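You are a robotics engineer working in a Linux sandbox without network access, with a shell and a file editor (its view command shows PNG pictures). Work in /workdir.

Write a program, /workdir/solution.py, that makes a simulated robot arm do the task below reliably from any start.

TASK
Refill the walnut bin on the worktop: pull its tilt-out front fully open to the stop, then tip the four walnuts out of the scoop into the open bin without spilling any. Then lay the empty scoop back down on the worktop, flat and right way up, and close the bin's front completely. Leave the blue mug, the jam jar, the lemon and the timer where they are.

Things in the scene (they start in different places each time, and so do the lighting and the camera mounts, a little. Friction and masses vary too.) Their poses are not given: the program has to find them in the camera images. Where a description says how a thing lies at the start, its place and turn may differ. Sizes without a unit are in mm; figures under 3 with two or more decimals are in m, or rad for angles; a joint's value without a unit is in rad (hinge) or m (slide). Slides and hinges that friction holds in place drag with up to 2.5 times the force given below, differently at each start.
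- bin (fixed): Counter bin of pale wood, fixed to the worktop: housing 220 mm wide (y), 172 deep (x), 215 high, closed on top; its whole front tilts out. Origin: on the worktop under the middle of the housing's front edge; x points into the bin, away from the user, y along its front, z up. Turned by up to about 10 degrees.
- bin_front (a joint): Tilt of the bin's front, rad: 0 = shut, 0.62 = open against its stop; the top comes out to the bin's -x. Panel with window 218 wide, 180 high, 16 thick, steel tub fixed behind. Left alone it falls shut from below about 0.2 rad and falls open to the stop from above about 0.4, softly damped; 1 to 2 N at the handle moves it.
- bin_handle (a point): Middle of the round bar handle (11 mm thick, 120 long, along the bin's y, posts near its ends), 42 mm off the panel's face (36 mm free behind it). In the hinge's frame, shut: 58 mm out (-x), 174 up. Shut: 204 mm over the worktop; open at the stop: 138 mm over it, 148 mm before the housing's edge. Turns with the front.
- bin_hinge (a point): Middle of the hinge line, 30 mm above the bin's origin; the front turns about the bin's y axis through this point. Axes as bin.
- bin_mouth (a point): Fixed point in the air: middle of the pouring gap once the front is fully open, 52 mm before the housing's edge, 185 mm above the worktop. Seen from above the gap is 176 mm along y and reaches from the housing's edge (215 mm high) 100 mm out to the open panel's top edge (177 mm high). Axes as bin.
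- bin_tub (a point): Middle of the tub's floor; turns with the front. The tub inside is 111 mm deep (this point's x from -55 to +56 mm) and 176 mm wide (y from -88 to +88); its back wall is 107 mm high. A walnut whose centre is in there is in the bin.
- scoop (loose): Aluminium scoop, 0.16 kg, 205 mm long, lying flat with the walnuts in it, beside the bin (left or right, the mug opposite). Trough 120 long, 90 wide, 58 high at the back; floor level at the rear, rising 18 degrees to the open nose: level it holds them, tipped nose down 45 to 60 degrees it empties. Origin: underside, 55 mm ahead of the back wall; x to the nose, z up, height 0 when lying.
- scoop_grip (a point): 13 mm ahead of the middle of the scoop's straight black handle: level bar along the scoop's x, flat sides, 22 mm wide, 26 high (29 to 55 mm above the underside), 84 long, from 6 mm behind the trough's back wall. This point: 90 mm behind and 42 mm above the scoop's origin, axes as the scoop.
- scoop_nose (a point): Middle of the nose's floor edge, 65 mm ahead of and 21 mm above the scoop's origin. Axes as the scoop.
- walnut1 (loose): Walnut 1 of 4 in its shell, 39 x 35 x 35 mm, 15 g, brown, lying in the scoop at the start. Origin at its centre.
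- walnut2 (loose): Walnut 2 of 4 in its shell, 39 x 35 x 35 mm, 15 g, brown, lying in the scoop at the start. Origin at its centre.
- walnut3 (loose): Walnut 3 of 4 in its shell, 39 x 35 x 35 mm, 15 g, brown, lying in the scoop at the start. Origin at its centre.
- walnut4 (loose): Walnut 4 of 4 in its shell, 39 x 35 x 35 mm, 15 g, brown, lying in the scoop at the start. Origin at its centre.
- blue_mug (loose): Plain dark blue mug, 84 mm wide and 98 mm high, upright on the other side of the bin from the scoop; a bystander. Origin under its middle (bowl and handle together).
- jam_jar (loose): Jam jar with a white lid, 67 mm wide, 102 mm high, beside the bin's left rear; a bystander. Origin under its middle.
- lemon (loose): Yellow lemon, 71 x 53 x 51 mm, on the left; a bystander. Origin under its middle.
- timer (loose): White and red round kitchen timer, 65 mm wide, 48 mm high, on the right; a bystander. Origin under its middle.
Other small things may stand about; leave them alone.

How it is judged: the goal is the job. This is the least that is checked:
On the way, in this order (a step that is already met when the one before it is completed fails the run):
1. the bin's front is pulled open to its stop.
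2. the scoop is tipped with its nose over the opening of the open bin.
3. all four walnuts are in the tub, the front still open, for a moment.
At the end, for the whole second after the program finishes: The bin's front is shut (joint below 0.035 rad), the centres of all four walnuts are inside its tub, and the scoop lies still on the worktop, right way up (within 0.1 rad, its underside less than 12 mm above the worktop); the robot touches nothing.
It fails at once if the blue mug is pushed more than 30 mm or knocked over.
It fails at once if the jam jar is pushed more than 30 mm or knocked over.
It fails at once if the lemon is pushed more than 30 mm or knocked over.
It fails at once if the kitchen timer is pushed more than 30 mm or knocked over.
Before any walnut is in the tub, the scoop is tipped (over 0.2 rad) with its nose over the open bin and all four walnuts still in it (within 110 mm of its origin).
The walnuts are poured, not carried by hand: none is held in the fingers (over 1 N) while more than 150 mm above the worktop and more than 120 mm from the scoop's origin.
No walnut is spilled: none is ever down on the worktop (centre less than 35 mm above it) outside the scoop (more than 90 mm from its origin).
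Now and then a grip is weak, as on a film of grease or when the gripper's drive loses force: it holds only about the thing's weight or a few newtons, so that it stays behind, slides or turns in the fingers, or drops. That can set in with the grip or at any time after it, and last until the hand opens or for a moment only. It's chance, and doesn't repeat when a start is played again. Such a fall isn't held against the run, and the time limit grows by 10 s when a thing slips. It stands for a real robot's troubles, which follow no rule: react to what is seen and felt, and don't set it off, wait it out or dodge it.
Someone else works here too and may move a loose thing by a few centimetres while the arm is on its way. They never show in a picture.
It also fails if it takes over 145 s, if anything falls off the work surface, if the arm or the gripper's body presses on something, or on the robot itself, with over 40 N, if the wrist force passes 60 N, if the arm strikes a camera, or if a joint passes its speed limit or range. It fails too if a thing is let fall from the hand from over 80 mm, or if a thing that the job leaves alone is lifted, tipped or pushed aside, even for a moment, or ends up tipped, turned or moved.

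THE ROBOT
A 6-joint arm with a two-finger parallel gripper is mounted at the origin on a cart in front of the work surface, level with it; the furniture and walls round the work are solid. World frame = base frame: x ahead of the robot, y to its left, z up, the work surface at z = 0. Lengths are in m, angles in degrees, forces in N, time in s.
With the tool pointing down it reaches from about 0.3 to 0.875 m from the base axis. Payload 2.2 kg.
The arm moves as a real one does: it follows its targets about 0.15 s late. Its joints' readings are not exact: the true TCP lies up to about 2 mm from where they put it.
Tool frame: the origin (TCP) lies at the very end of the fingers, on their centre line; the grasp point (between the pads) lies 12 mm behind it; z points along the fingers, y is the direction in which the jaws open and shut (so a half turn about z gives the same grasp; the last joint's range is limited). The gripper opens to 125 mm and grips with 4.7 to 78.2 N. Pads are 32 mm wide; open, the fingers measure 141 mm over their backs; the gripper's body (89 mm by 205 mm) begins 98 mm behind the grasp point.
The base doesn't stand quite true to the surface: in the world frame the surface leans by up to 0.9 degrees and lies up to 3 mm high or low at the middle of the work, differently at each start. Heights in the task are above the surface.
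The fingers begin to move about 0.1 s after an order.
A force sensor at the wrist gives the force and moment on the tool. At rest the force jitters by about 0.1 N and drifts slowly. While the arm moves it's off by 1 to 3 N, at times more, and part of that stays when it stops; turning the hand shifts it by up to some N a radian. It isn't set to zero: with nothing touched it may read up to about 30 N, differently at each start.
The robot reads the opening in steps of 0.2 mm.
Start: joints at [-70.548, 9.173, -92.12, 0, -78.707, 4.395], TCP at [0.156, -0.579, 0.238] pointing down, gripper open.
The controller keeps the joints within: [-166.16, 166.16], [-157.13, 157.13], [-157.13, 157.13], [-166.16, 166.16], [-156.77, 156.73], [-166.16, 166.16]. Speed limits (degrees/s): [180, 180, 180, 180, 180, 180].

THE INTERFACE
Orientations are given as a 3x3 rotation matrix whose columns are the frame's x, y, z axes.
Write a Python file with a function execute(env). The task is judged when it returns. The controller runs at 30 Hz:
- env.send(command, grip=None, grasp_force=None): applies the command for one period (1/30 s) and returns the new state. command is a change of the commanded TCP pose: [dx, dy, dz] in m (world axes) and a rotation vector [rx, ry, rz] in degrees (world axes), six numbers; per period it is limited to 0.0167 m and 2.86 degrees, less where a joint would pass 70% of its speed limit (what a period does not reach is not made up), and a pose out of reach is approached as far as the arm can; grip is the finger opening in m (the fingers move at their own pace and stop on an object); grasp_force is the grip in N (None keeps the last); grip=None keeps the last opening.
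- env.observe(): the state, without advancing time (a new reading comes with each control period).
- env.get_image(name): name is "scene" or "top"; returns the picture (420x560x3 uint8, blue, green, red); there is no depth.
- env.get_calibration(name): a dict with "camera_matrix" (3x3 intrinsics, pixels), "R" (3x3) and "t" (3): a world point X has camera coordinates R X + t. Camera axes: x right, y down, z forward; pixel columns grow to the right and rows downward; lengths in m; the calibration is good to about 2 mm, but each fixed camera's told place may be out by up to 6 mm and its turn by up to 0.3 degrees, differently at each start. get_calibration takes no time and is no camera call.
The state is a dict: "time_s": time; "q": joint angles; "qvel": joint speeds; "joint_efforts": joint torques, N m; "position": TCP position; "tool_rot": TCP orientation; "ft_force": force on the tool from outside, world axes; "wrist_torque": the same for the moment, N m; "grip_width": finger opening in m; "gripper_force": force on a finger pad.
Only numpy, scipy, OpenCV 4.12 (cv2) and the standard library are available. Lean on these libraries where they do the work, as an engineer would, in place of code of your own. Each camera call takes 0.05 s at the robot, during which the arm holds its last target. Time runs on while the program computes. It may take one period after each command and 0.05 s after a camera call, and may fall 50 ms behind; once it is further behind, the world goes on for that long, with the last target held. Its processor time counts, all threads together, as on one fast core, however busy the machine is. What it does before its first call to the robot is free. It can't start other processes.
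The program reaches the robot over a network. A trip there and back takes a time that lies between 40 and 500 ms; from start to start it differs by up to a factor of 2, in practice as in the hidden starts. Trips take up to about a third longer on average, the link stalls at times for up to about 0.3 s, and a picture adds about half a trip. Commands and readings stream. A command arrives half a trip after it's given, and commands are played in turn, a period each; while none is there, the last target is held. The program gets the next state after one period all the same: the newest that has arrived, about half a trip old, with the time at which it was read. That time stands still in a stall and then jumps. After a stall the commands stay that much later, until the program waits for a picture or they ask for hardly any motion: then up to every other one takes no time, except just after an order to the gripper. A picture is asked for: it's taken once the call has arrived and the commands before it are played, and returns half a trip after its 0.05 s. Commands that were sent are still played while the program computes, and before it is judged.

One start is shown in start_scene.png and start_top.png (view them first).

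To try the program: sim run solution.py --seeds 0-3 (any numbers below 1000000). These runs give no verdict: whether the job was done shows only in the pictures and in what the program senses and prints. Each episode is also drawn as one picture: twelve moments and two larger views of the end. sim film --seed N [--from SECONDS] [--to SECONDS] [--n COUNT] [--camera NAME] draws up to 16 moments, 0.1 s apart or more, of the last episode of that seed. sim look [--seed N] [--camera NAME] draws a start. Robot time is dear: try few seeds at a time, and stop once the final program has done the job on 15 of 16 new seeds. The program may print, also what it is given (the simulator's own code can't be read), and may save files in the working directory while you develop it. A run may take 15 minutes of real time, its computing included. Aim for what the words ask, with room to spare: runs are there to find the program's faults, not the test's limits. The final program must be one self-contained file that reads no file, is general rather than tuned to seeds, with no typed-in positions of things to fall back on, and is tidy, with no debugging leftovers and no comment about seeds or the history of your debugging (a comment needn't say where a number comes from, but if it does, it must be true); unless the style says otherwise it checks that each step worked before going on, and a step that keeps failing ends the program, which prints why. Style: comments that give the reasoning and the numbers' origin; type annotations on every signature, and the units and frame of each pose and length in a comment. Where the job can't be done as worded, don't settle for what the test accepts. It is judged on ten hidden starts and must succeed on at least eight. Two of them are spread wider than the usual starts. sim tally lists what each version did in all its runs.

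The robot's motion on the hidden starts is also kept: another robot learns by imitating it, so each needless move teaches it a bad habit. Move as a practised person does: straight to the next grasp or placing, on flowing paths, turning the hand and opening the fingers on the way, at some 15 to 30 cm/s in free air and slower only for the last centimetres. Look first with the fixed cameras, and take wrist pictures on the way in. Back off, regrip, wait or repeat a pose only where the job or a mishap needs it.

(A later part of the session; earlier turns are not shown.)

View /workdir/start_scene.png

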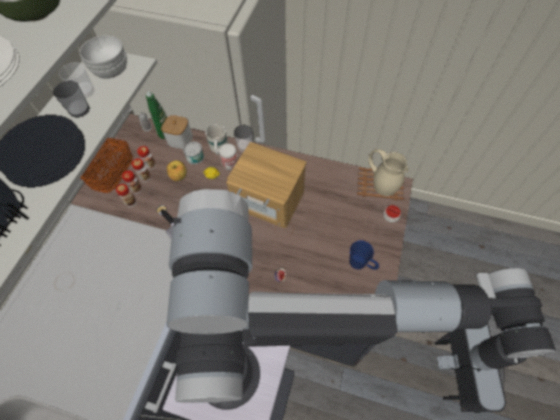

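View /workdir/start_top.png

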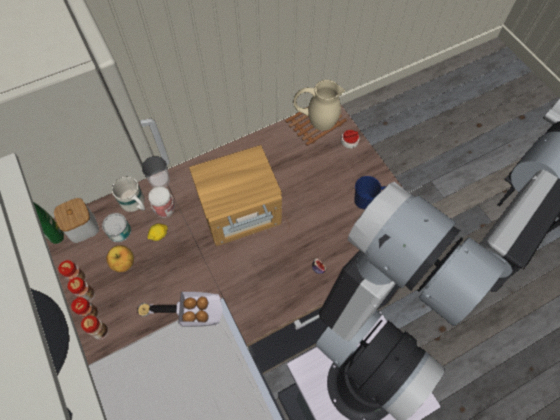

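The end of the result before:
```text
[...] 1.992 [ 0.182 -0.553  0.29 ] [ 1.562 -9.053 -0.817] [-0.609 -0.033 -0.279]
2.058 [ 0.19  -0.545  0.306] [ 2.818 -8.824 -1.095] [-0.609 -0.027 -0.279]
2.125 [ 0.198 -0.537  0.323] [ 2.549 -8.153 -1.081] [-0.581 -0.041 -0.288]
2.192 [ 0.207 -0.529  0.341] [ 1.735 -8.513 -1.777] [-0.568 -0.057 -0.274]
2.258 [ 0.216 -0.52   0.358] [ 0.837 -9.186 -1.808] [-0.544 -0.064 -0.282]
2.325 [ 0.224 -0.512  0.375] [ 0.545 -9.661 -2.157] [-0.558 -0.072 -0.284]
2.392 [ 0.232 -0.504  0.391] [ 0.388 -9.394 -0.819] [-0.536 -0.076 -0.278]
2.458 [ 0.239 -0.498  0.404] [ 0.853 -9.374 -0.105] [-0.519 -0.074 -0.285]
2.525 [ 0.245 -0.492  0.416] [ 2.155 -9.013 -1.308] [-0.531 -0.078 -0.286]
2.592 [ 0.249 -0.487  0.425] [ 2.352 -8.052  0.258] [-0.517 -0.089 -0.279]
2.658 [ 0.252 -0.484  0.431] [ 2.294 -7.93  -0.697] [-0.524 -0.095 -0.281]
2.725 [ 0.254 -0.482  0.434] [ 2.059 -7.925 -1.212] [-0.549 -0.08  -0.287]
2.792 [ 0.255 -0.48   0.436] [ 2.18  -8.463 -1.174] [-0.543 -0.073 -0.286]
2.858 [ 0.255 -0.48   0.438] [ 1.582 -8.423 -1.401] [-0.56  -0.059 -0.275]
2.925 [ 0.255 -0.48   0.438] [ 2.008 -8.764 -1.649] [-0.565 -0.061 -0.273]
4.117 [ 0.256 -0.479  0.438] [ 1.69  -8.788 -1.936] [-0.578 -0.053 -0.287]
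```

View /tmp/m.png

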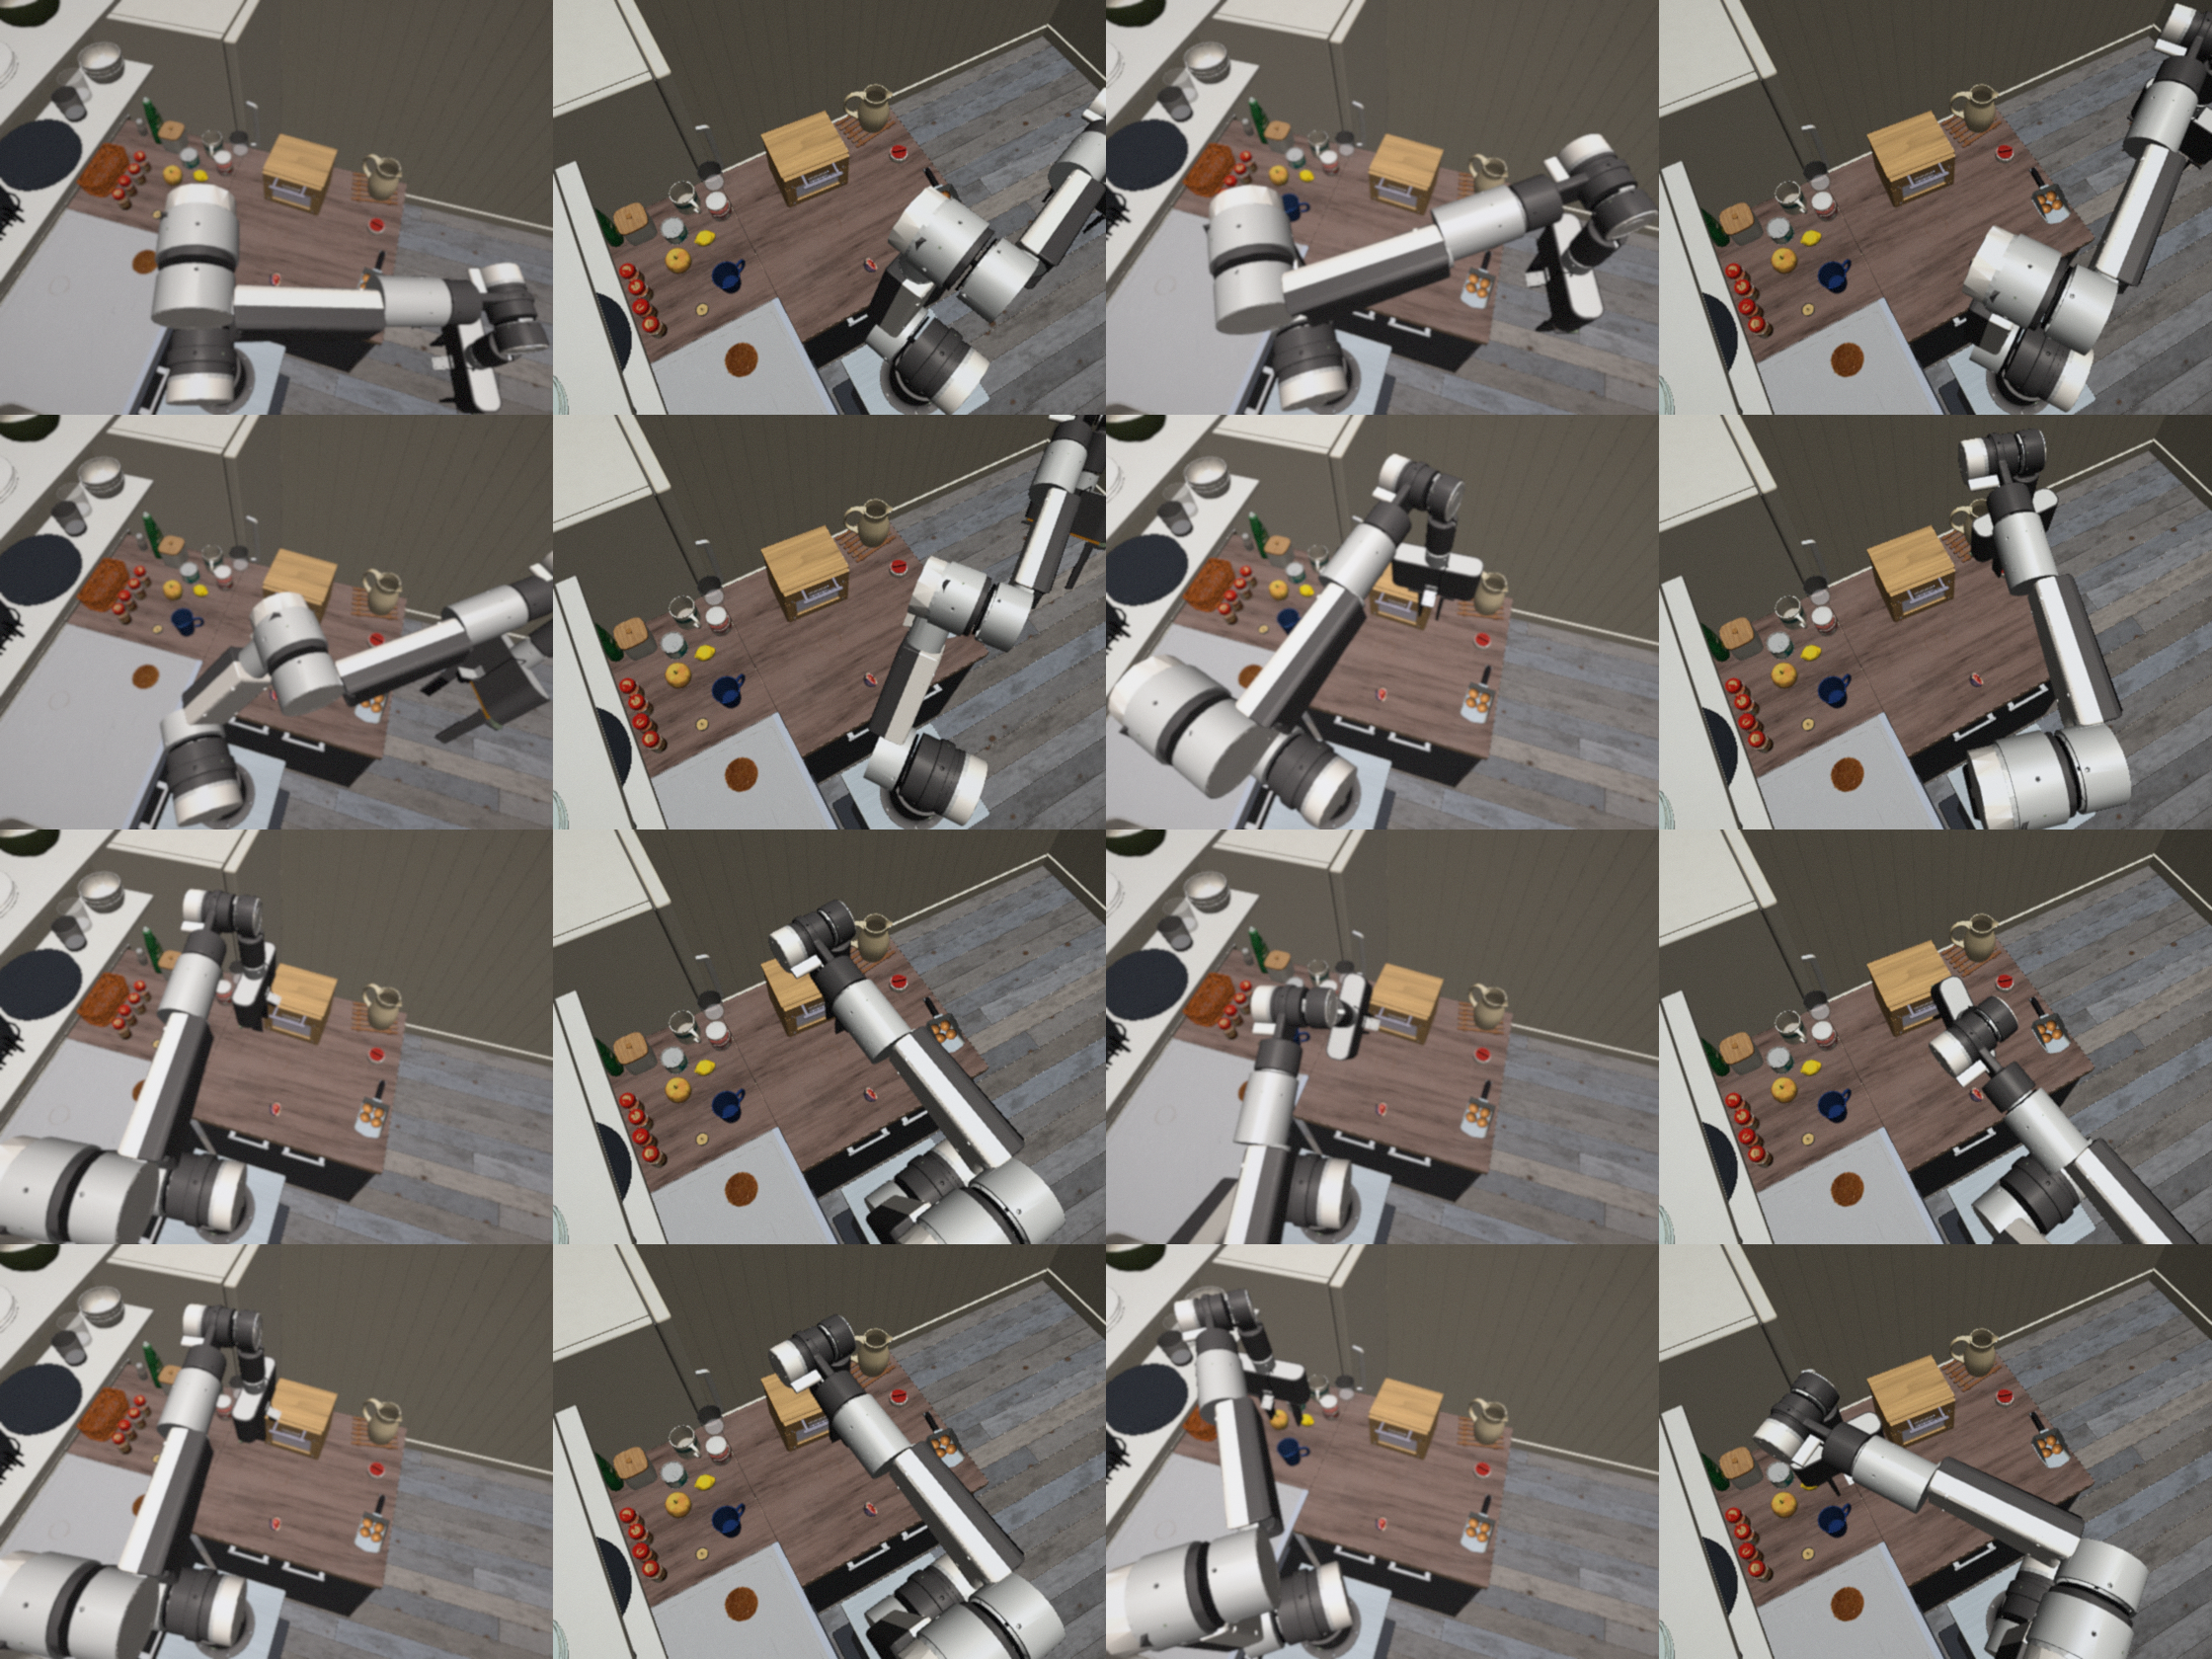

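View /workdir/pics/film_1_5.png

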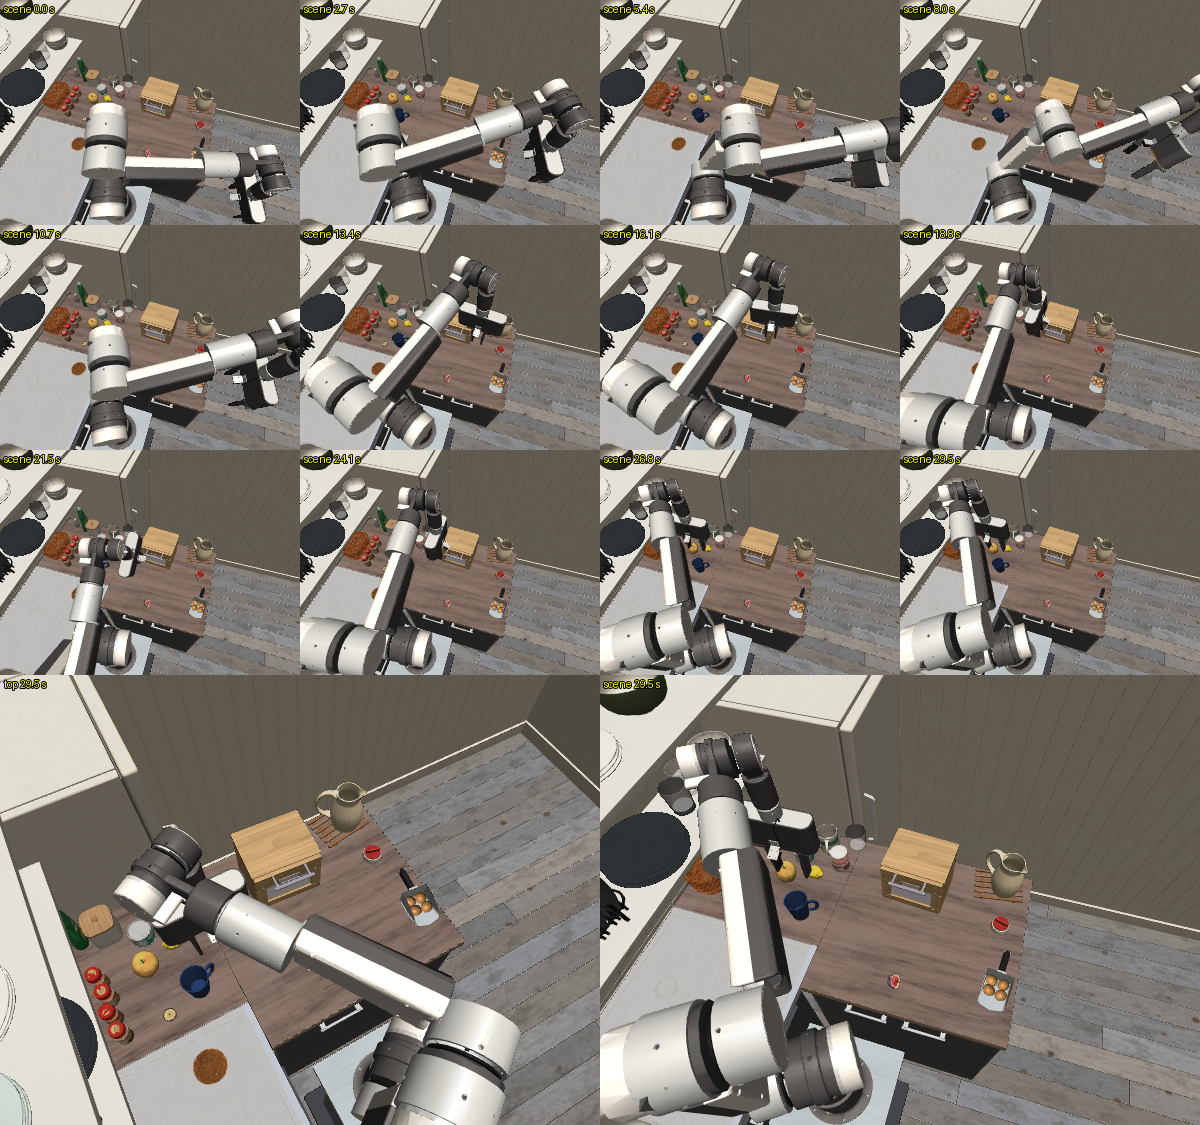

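```bash
cd /workdir; cat > dev/kin.py <<'E'
import pickle,numpy as np,itertools
from scipy.spatial.transform import Rotation as Ro
from scipy.optimize import least_squares
np.set_printoptions(precision=4,suppress=True,linewidth=160)
D=pickle.load(open('data/probe1.pkl','rb'))
S=[s for c,s in D['log']][::5]
Q=np.radians([s['q'] for s in S]);P=np.array([s['position'] for s in S]);R=np.array([s['tool_rot'] for s in S])
best=[]
for sg in itertools.product([1,-1],repeat=3):
    ax=np.array([[0,0,1],[0,1,0],[0,-1,0],[0,0,sg[0]],[0,-sg[1],0],[0,0,sg[2]]])
    M=np.tile(np.eye(3),(len(Q),1,1));Ms=[]
    for j in range(6):
        M=M@Ro.from_rotvec(Q[:,j:j+1]*ax[j]).as_matrix();Ms.append(M)
    T=Ro.from_matrix(M.transpose(0,2,1)@R);m=T.mean();e=(m.inv()*T).magnitude().max()
    print(sg,e)
    if e<.01:
        print(m.as_matrix())
        # offsets: base z; L1 x,y ; L2 x,z; L3 x,z ; L4 y ; L5 x,z ; L6 x,y
        cols=[np.tile([0,0,1.],(len(Q),1)),Ms[0][:,:,0],Ms[0][:,:,1],Ms[1][:,:,0],Ms[1][:,:,2],Ms[2][:,:,0],Ms[2][:,:,2],Ms[3][:,:,0],Ms[3][:,:,1],Ms[4][:,:,0],Ms[4][:,:,2],Ms[5][:,:,0],Ms[5][:,:,1]]
        A=np.stack([c.ravel() for c in cols],1);x=np.linalg.lstsq(A,P.ravel(),rcond=None)[0]
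        print(x,np.abs(A@x-P.ravel()).max())
def bp(n,u,v,z):
    c=D['cal'][n];o=-c['R'].T@c['t'];d=c['R'].T@np.linalg.solve(c['camera_matrix'],[u,v,1]);return o+d*(z-o[2])/d[2]
k=560/600
for nm,u,v,z in[('bin fl',250,897-675,0),('scoop',420,905-675,.02),('mug',196,985-675,0),('corner',464,945-675,0),('timer',372,853-675,.04),('jug',347,822-675,0),('fig',0,0,0),('tomato',100,985-675,.1),('apple',145,965-675,.04),('hob',247,990-675,0)]: print(nm,bp('top',u*k,v*k,z))
print('fig',bp('scene',295*k,(981-675)*k,0.02))
print('shelf',bp('scene',155,65,0.4),bp('top',10,165,.4))
E
python3 dev/kin.py
```

```text
(1, 1, 1) 7.778581391292501e-16
[[-1. -0. -0.]
 [ 0. -1.  0.]
 [-0. -0.  1.]]
[ 0.3396  0.      0.0159 -0.      0.4041 -0.      0.5444  0.     -0.0618 -0.      0.3934 -0.      0.    ] 7.216449660063518e-16
(1, 1, -1) 3.1380804192775775
(1, -1, 1) 3.1369473591072494
(1, -1, -1) 1.3391012327181893
(-1, 1, 1) 0.44987495274229955
(-1, 1, -1) 3.1154847338988687
(-1, -1, 1) 3.1355871279567498
(-1, -1, -1) 1.3806606101830592
bin fl [0.6843 0.0786 0.    ]
scoop [ 0.3926 -0.3614  0.02  ]
mug [0.5054 0.3437 0.    ]
corner [ 0.2252 -0.4078  0.    ]
timer [ 0.613  -0.3259  0.04  ]
jug [ 0.7767 -0.3355  0.    ]
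fig [2.0956 0.5163 0.    ]
tomato [0.5963 0.5683 0.1   ]
apple [0.6174 0.4469 0.04  ]
hob [0.4193 0.2205 0.    ]
fig [ 0.3371 -0.057   0.02  ]
shelf [0.8716 0.5473 0.4   ] [0.883  0.5855 0.4   ]
```

```bash
cd /workdir; cat > dev/probe2.py <<'E'
import numpy as np, pickle, time
def execute(env):
    D={'cal':{n:env.get_calibration(n) for n in('scene','top')},'log':[],'im':[]}
    def snap():
        im={n:env.get_image(n) for n in('scene','top')}
        D['im'].append((env.send(np.zeros(6)),im))
    snap()
    def go(d,n,grip=None,hold=5):
        w=np.sin(np.pi*(np.arange(n)+.5)/n); w/=w.sum()
        for k in w: 
            c=np.array(d)*k; D['log'].append((c,env.send(c,grip)))
        for k in range(hold): D['log'].append((np.zeros(6),env.send(np.zeros(6),grip)))
    go([0.3,0.579,0.03,0,0,-15],90,0.04);snap()
    import glob
    pickle.dump(D,open('/workdir/data/p2_%d.pkl'%int(abs(D['cal']['top']['t'][0])*1e6),'wb'))
    print(int(abs(D['cal']['top']['t'][0])*1e6),D['im'][0][0]['position'],D['im'][1][0]['position'])
E
sim run dev/probe2.py --seeds 0-4,6-12 | grep -v drawn
```

```bash
cd /workdir; cat > dev/v2.py <<'E'
import pickle,numpy as np,cv2
from scipy.spatial.transform import Rotation as Ro
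np.set_printoptions(precision=3,suppress=True,linewidth=160)
D=pickle.load(open('data/probe1.pkl','rb'))
for s,im in D['im']: print(s['tool_rot'].T@s['ft_force'],s['tool_rot'].T@s['wrist_torque'],s['tool_rot'][:,0])
c=[]
for i,n,u,v in[(3,'scene',335,160),(4,'scene',255,160),(5,'scene',250,185),(7,'scene',165,145),(1,'scene',470,290),(2,'scene',480,270)]:
    c.append(cv2.resize(D['im'][i][1][n][v-70:v+70,u-70:u+70],None,fx=4,fy=4,interpolation=cv2.INTER_CUBIC))
cv2.imwrite('/tmp/m.png',np.vstack([np.hstack(c[:3]),np.hstack(c[3:])]))
E
python3 dev/v2.py
```

View /tmp/m.png

```text
seed 0: ran (7.42 s)
  peaks (forces smoothed over 0.04 s; joint_speed as a share of its limit): {'wrist_N': 1.26, 'joint_speed': 0.3}
  printed:
    256447 [ 0.15488856 -0.57366758  0.22919901] [ 4.55895889e-01 -4.47884255e-04  2.68487175e-01]
seed 1: ran (7.89 s)
  peaks (forces smoothed over 0.04 s; joint_speed as a share of its limit): {'wrist_N': 0.83, 'joint_speed': 0.3}
  printed:
    257669 [ 0.15496404 -0.57430462  0.23286612] [ 4.55918729e-01 -4.28176138e-04  2.68502180e-01]
seed 2: ran (6.86 s)
  peaks (forces smoothed over 0.04 s; joint_speed as a share of its limit): {'wrist_N': 1.24, 'joint_speed': 0.3}
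  printed:
    256210 [ 0.15487336 -0.57355347  0.22924598] [ 0.45587963 -0.00046332  0.26849183]
seed 3: ran (7.36 s)
  peaks (forces smoothed over 0.04 s; joint_speed as a share of its limit): {'wrist_N': 1.24, 'joint_speed': 0.3}
  printed:
    245832 [ 0.15494985 -0.5735228   0.22917693] [ 4.55908419e-01 -4.48143690e-04  2.68511560e-01]
seed 4: ran (6.8 s)
  peaks (forces smoothed over 0.04 s; joint_speed as a share of its limit): {'wrist_N': 0.84, 'joint_speed': 0.3}
  printed:
    264563 [ 0.1549613  -0.57430128  0.23283297] [ 0.45587917 -0.00046091  0.26847698]
seed 6: ran (7.01 s)
  peaks (forces smoothed over 0.04 s; joint_speed as a share of its limit): {'wrist_N': 1.22, 'joint_speed': 0.3}
  printed:
    215265 [ 0.15471559 -0.57353155  0.22915712] [ 4.55904931e-01 -4.33127813e-04  2.68483299e-01]
seed 7: ran (6.55 s)
  peaks (forces smoothed over 0.04 s; joint_speed as a share of its limit): {'wrist_N': 1.2, 'joint_speed': 0.3}
  printed:
    259783 [ 0.15490371 -0.57341493  0.22908112] [ 0.45587292 -0.00048383  0.26847233]
seed 8: ran (7.2 s)
  peaks (forces smoothed over 0.04 s; joint_speed as a share of its limit): {'wrist_N': 0.85, 'joint_speed': 0.3}
  printed:
    254067 [ 0.15494888 -0.57416367  0.23286787] [ 4.55890580e-01 -4.47486830e-04  2.68491428e-01]
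seed 9: ran (6.89 s)
  peaks (forces smoothed over 0.04 s; joint_speed as a share of its limit): {'wrist_N': 0.95, 'joint_speed': 0.3}
  printed:
    231269 [ 0.15666625 -0.57909653  0.23834509] [ 0.45589053 -0.00047634  0.26848542]
seed 10: ran (7.65 s)
  peaks (forces smoothed over 0.04 s; joint_speed as a share of its limit): {'wrist_N': 0.88, 'joint_speed': 0.3}
  printed:
    255034 [ 0.15493827 -0.57411747  0.23282431] [ 4.55892774e-01 -4.36455078e-04  2.68497198e-01]
seed 11: ran (6.88 s)
  peaks (forces smoothed over 0.04 s; joint_speed as a share of its limit): {'wrist_N': 0.86, 'joint_speed': 0.3}
  printed:
    234269 [ 0.15507027 -0.57429402  0.2328752 ] [ 0.45589081 -0.00047653  0.2684962 ]
seed 12: ran (7.82 s)
  peaks (forces smoothed over 0.04 s; joint_speed as a share of its limit): {'wrist_N': 0.86, 'joint_speed': 0.3}
  printed:
    223871 [ 0.15507041 -0.57415129  0.2328579 ] [ 4.55907016e-01 -4.32254082e-04  2.68487201e-01]
12 run
```

```text
[8.766 0.602 1.584] [-0.089  0.586  0.28 ] [ 0.259 -0.966 -0.01 ]
[8.763 0.23  1.832] [-0.104  0.56   0.268] [ 0.259 -0.966  0.   ]
[10.775 -1.807 -6.57 ] [0.923 1.329 0.415] [-0.015 -0.836 -0.548]
[-0.235 11.573  1.782] [-0.742  0.034 -0.292] [ 1. -0. -0.]
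[-14.226   2.772   1.993] [-0.217 -0.787 -0.541] [ 0.  1. -0.]
[-14.026  -1.439   2.273] [ 0.788 -0.784 -0.435] [-0.001  1.     0.   ]
[-14.011   1.977   1.639] [-0.206 -0.787 -0.533] [-0.002  1.    -0.001]
[-0.621 11.301  1.47 ] [-0.722  0.029 -0.278] [ 1.     0.015 -0.001]
```

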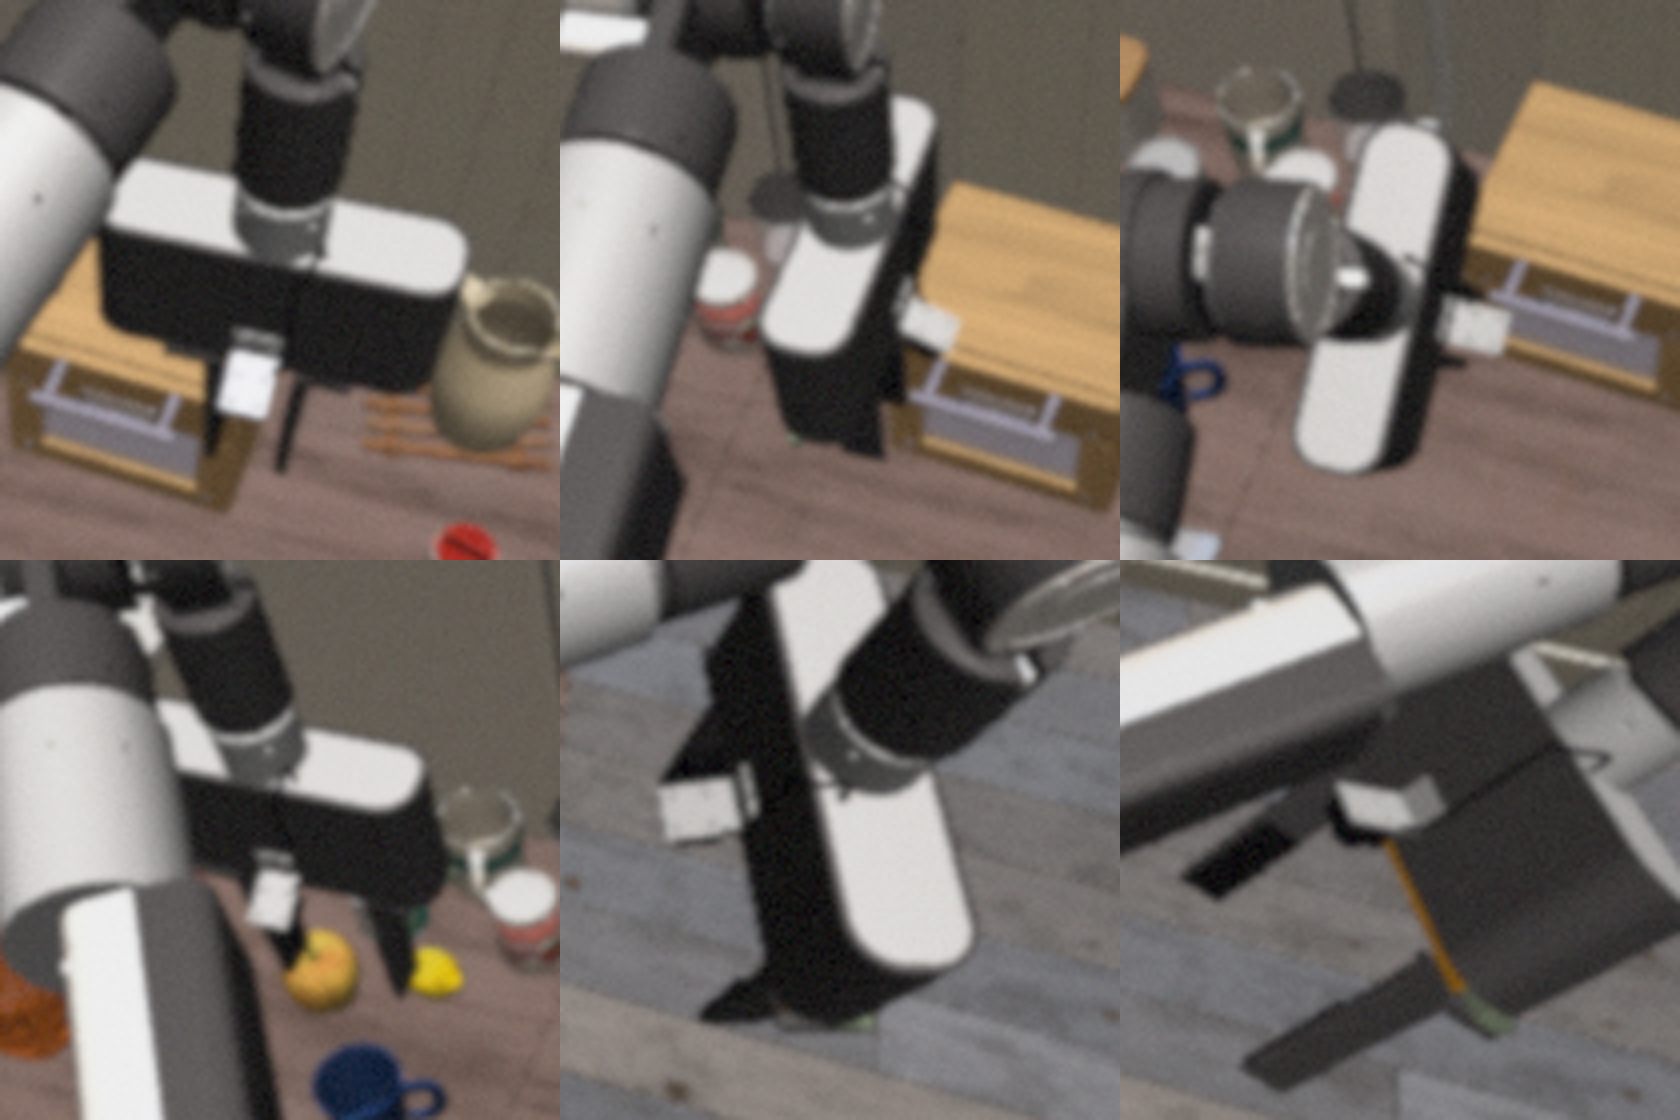

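```bash
cd /workdir; i=0; for p in 256447:0 257669:1 256210:2 245832:3 264563:4 215265:6 259783:7 254067:8 231269:9 255034:10 234269:11 223871:12; do mv data/p2_${p%:*}.pkl data/s${p#*:}.pkl; done
cat > dev/v3.py <<'E'
import pickle,numpy as np,cv2
def ortho(c,im,z,x0,x1,y0,y1,res):
    X,Y=np.meshgrid(np.arange(x1,x0,-res),np.arange(y1,y0,-res),indexing='ij')
    P=np.stack([X,Y,X*0+z],-1)@c['R'].T+c['t'];P=P@c['camera_matrix'].T
    return cv2.remap(im,(P[...,0]/P[...,2]).astype('f'),(P[...,1]/P[...,2]).astype('f'),cv2.INTER_CUBIC)
o=[]
for s in [0,1,2,3,4,6,7,8,9,10,11,12]:
    D=pickle.load(open(f'data/s{s}.pkl','rb'))
    n='scene' if s in(6,8,9,12) else 'top'
    o.append(ortho(D['cal'][n],D['im'][1][1][n],0.03,0.2,0.95,-0.55,0.65,0.002))
cv2.imwrite('/tmp/m.png',np.vstack([np.hstack(o[i:i+3]) for i in range(0,12,3)]))
o=[]
for s in [0,2,6,9]:
    D=pickle.load(open(f'data/s{s}.pkl','rb'))
    for n in('scene','top'):o.append(ortho(D['cal'][n],D['im'][0][1][n],0.215,0.4,0.95,-0.3,0.25,0.00125))
cv2.imwrite('/tmp/m2.png',np.vstack([np.hstack(o[i:i+4]) for i in range(0,8,4)]))
E
python3 dev/v3.py
```

View /tmp/m.png

View /tmp/m2.png

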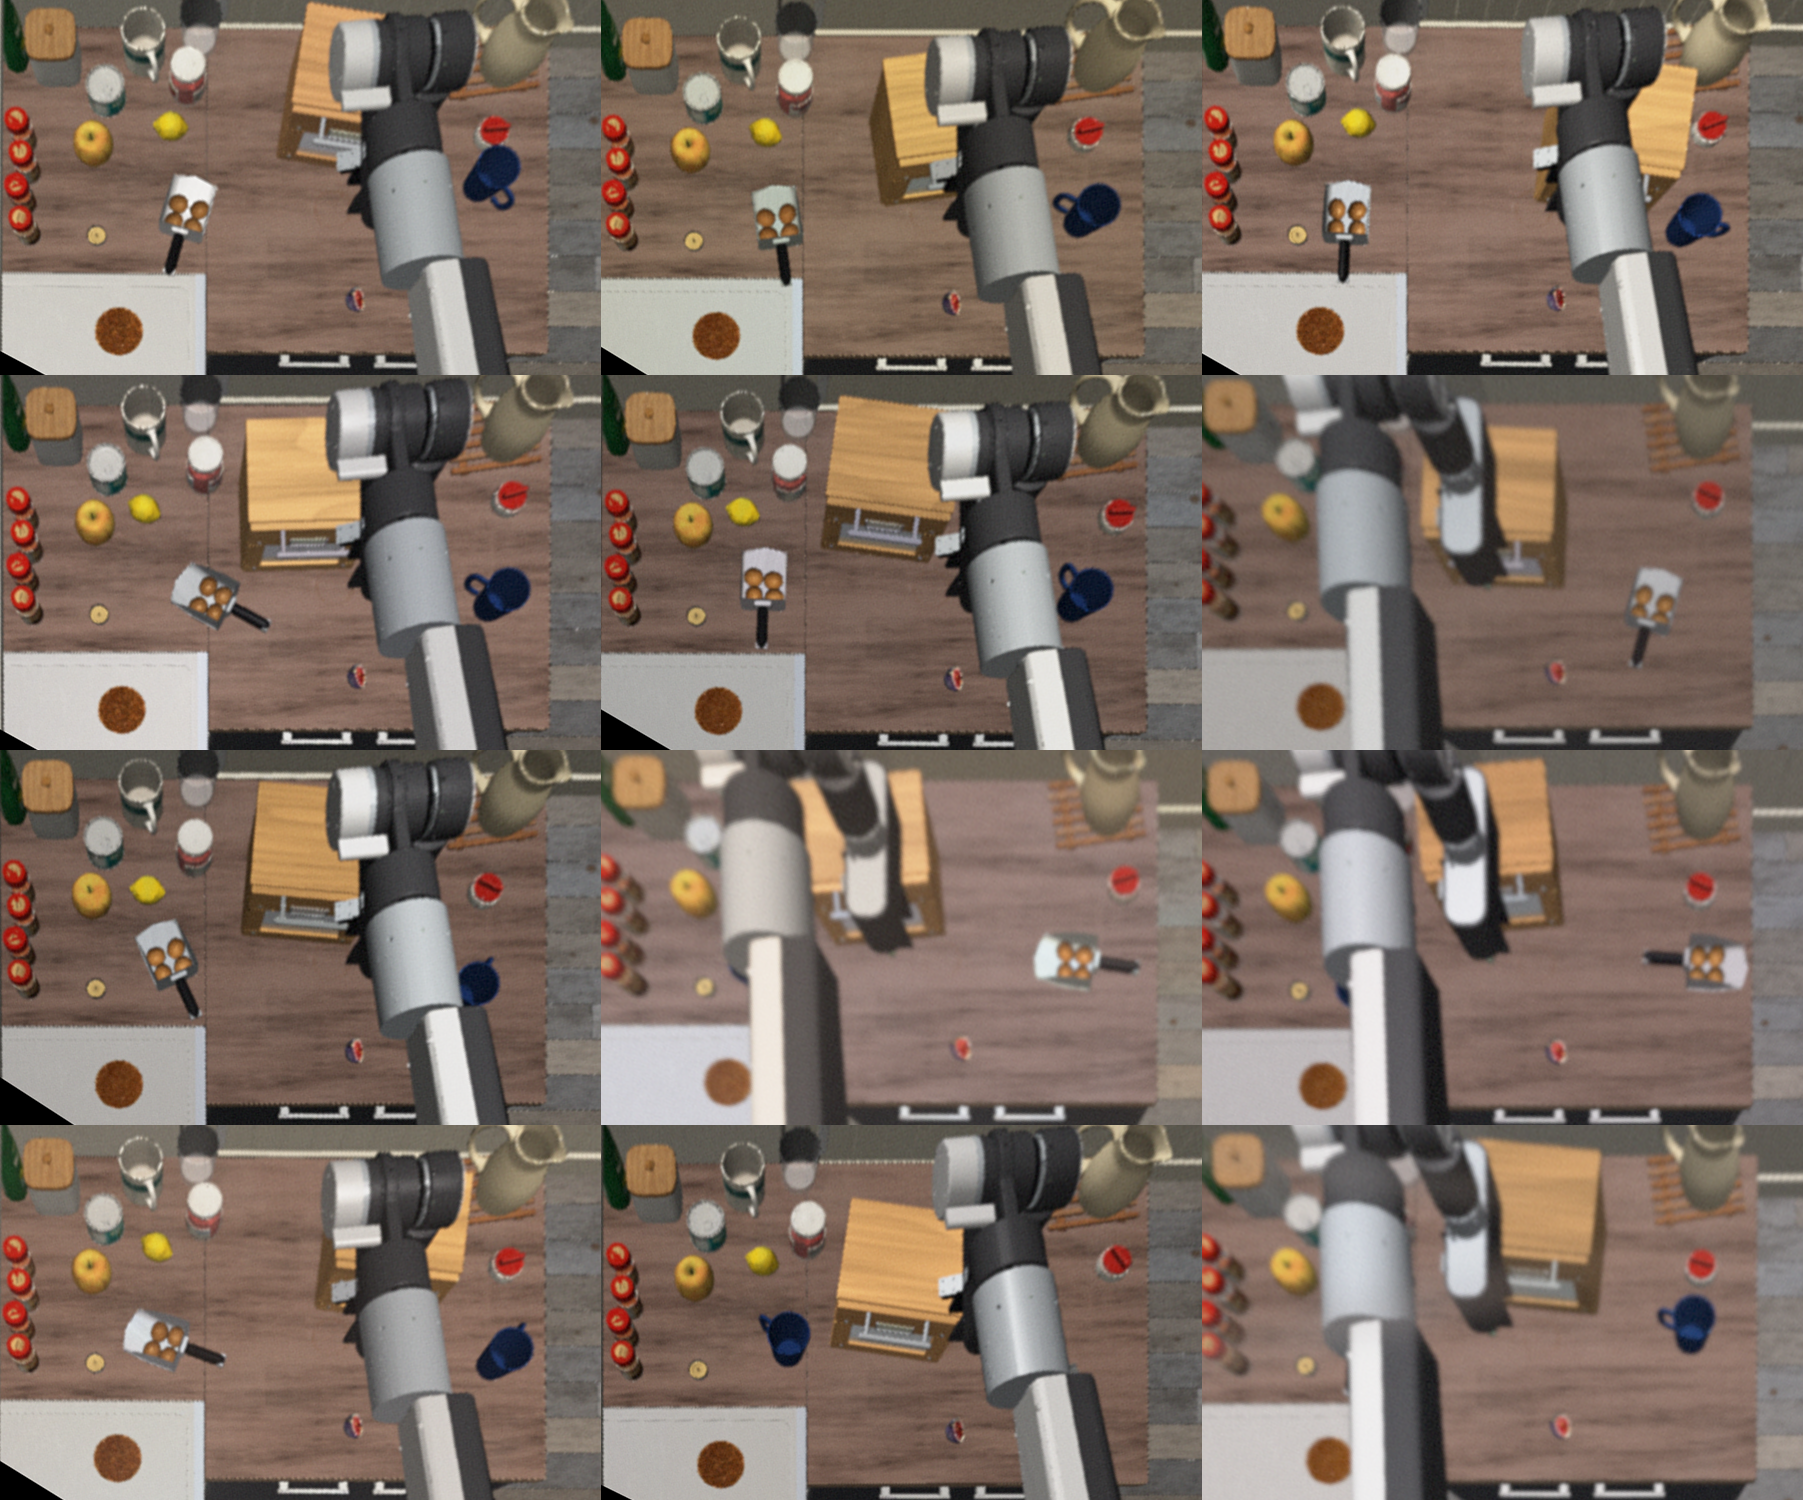

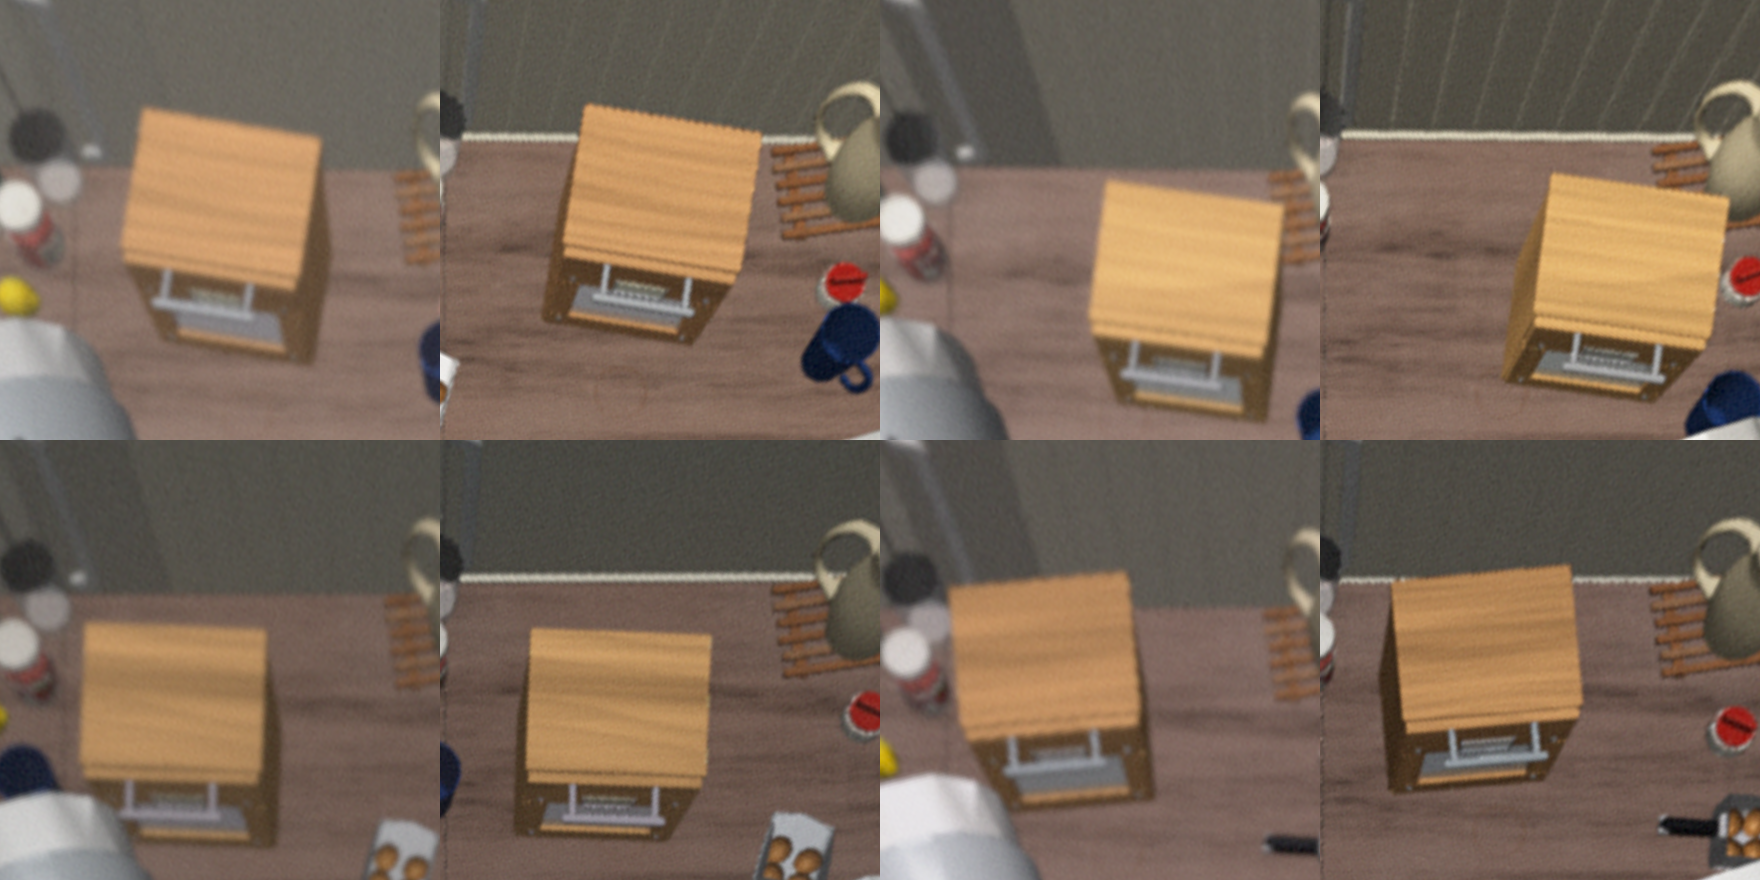

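```bash
cd /workdir; python3 -c "
import cv2,pickle,numpy as np
D=pickle.load(open('data/s8.pkl','rb'))
im=D['im'][0][1]
cv2.imwrite('/tmp/m.png',np.hstack([cv2.resize(im[n][:,:300],None,fx=3,fy=3,interpolation=cv2.INTER_CUBIC) for n in('scene','top')]))
"
```

View /tmp/m.png

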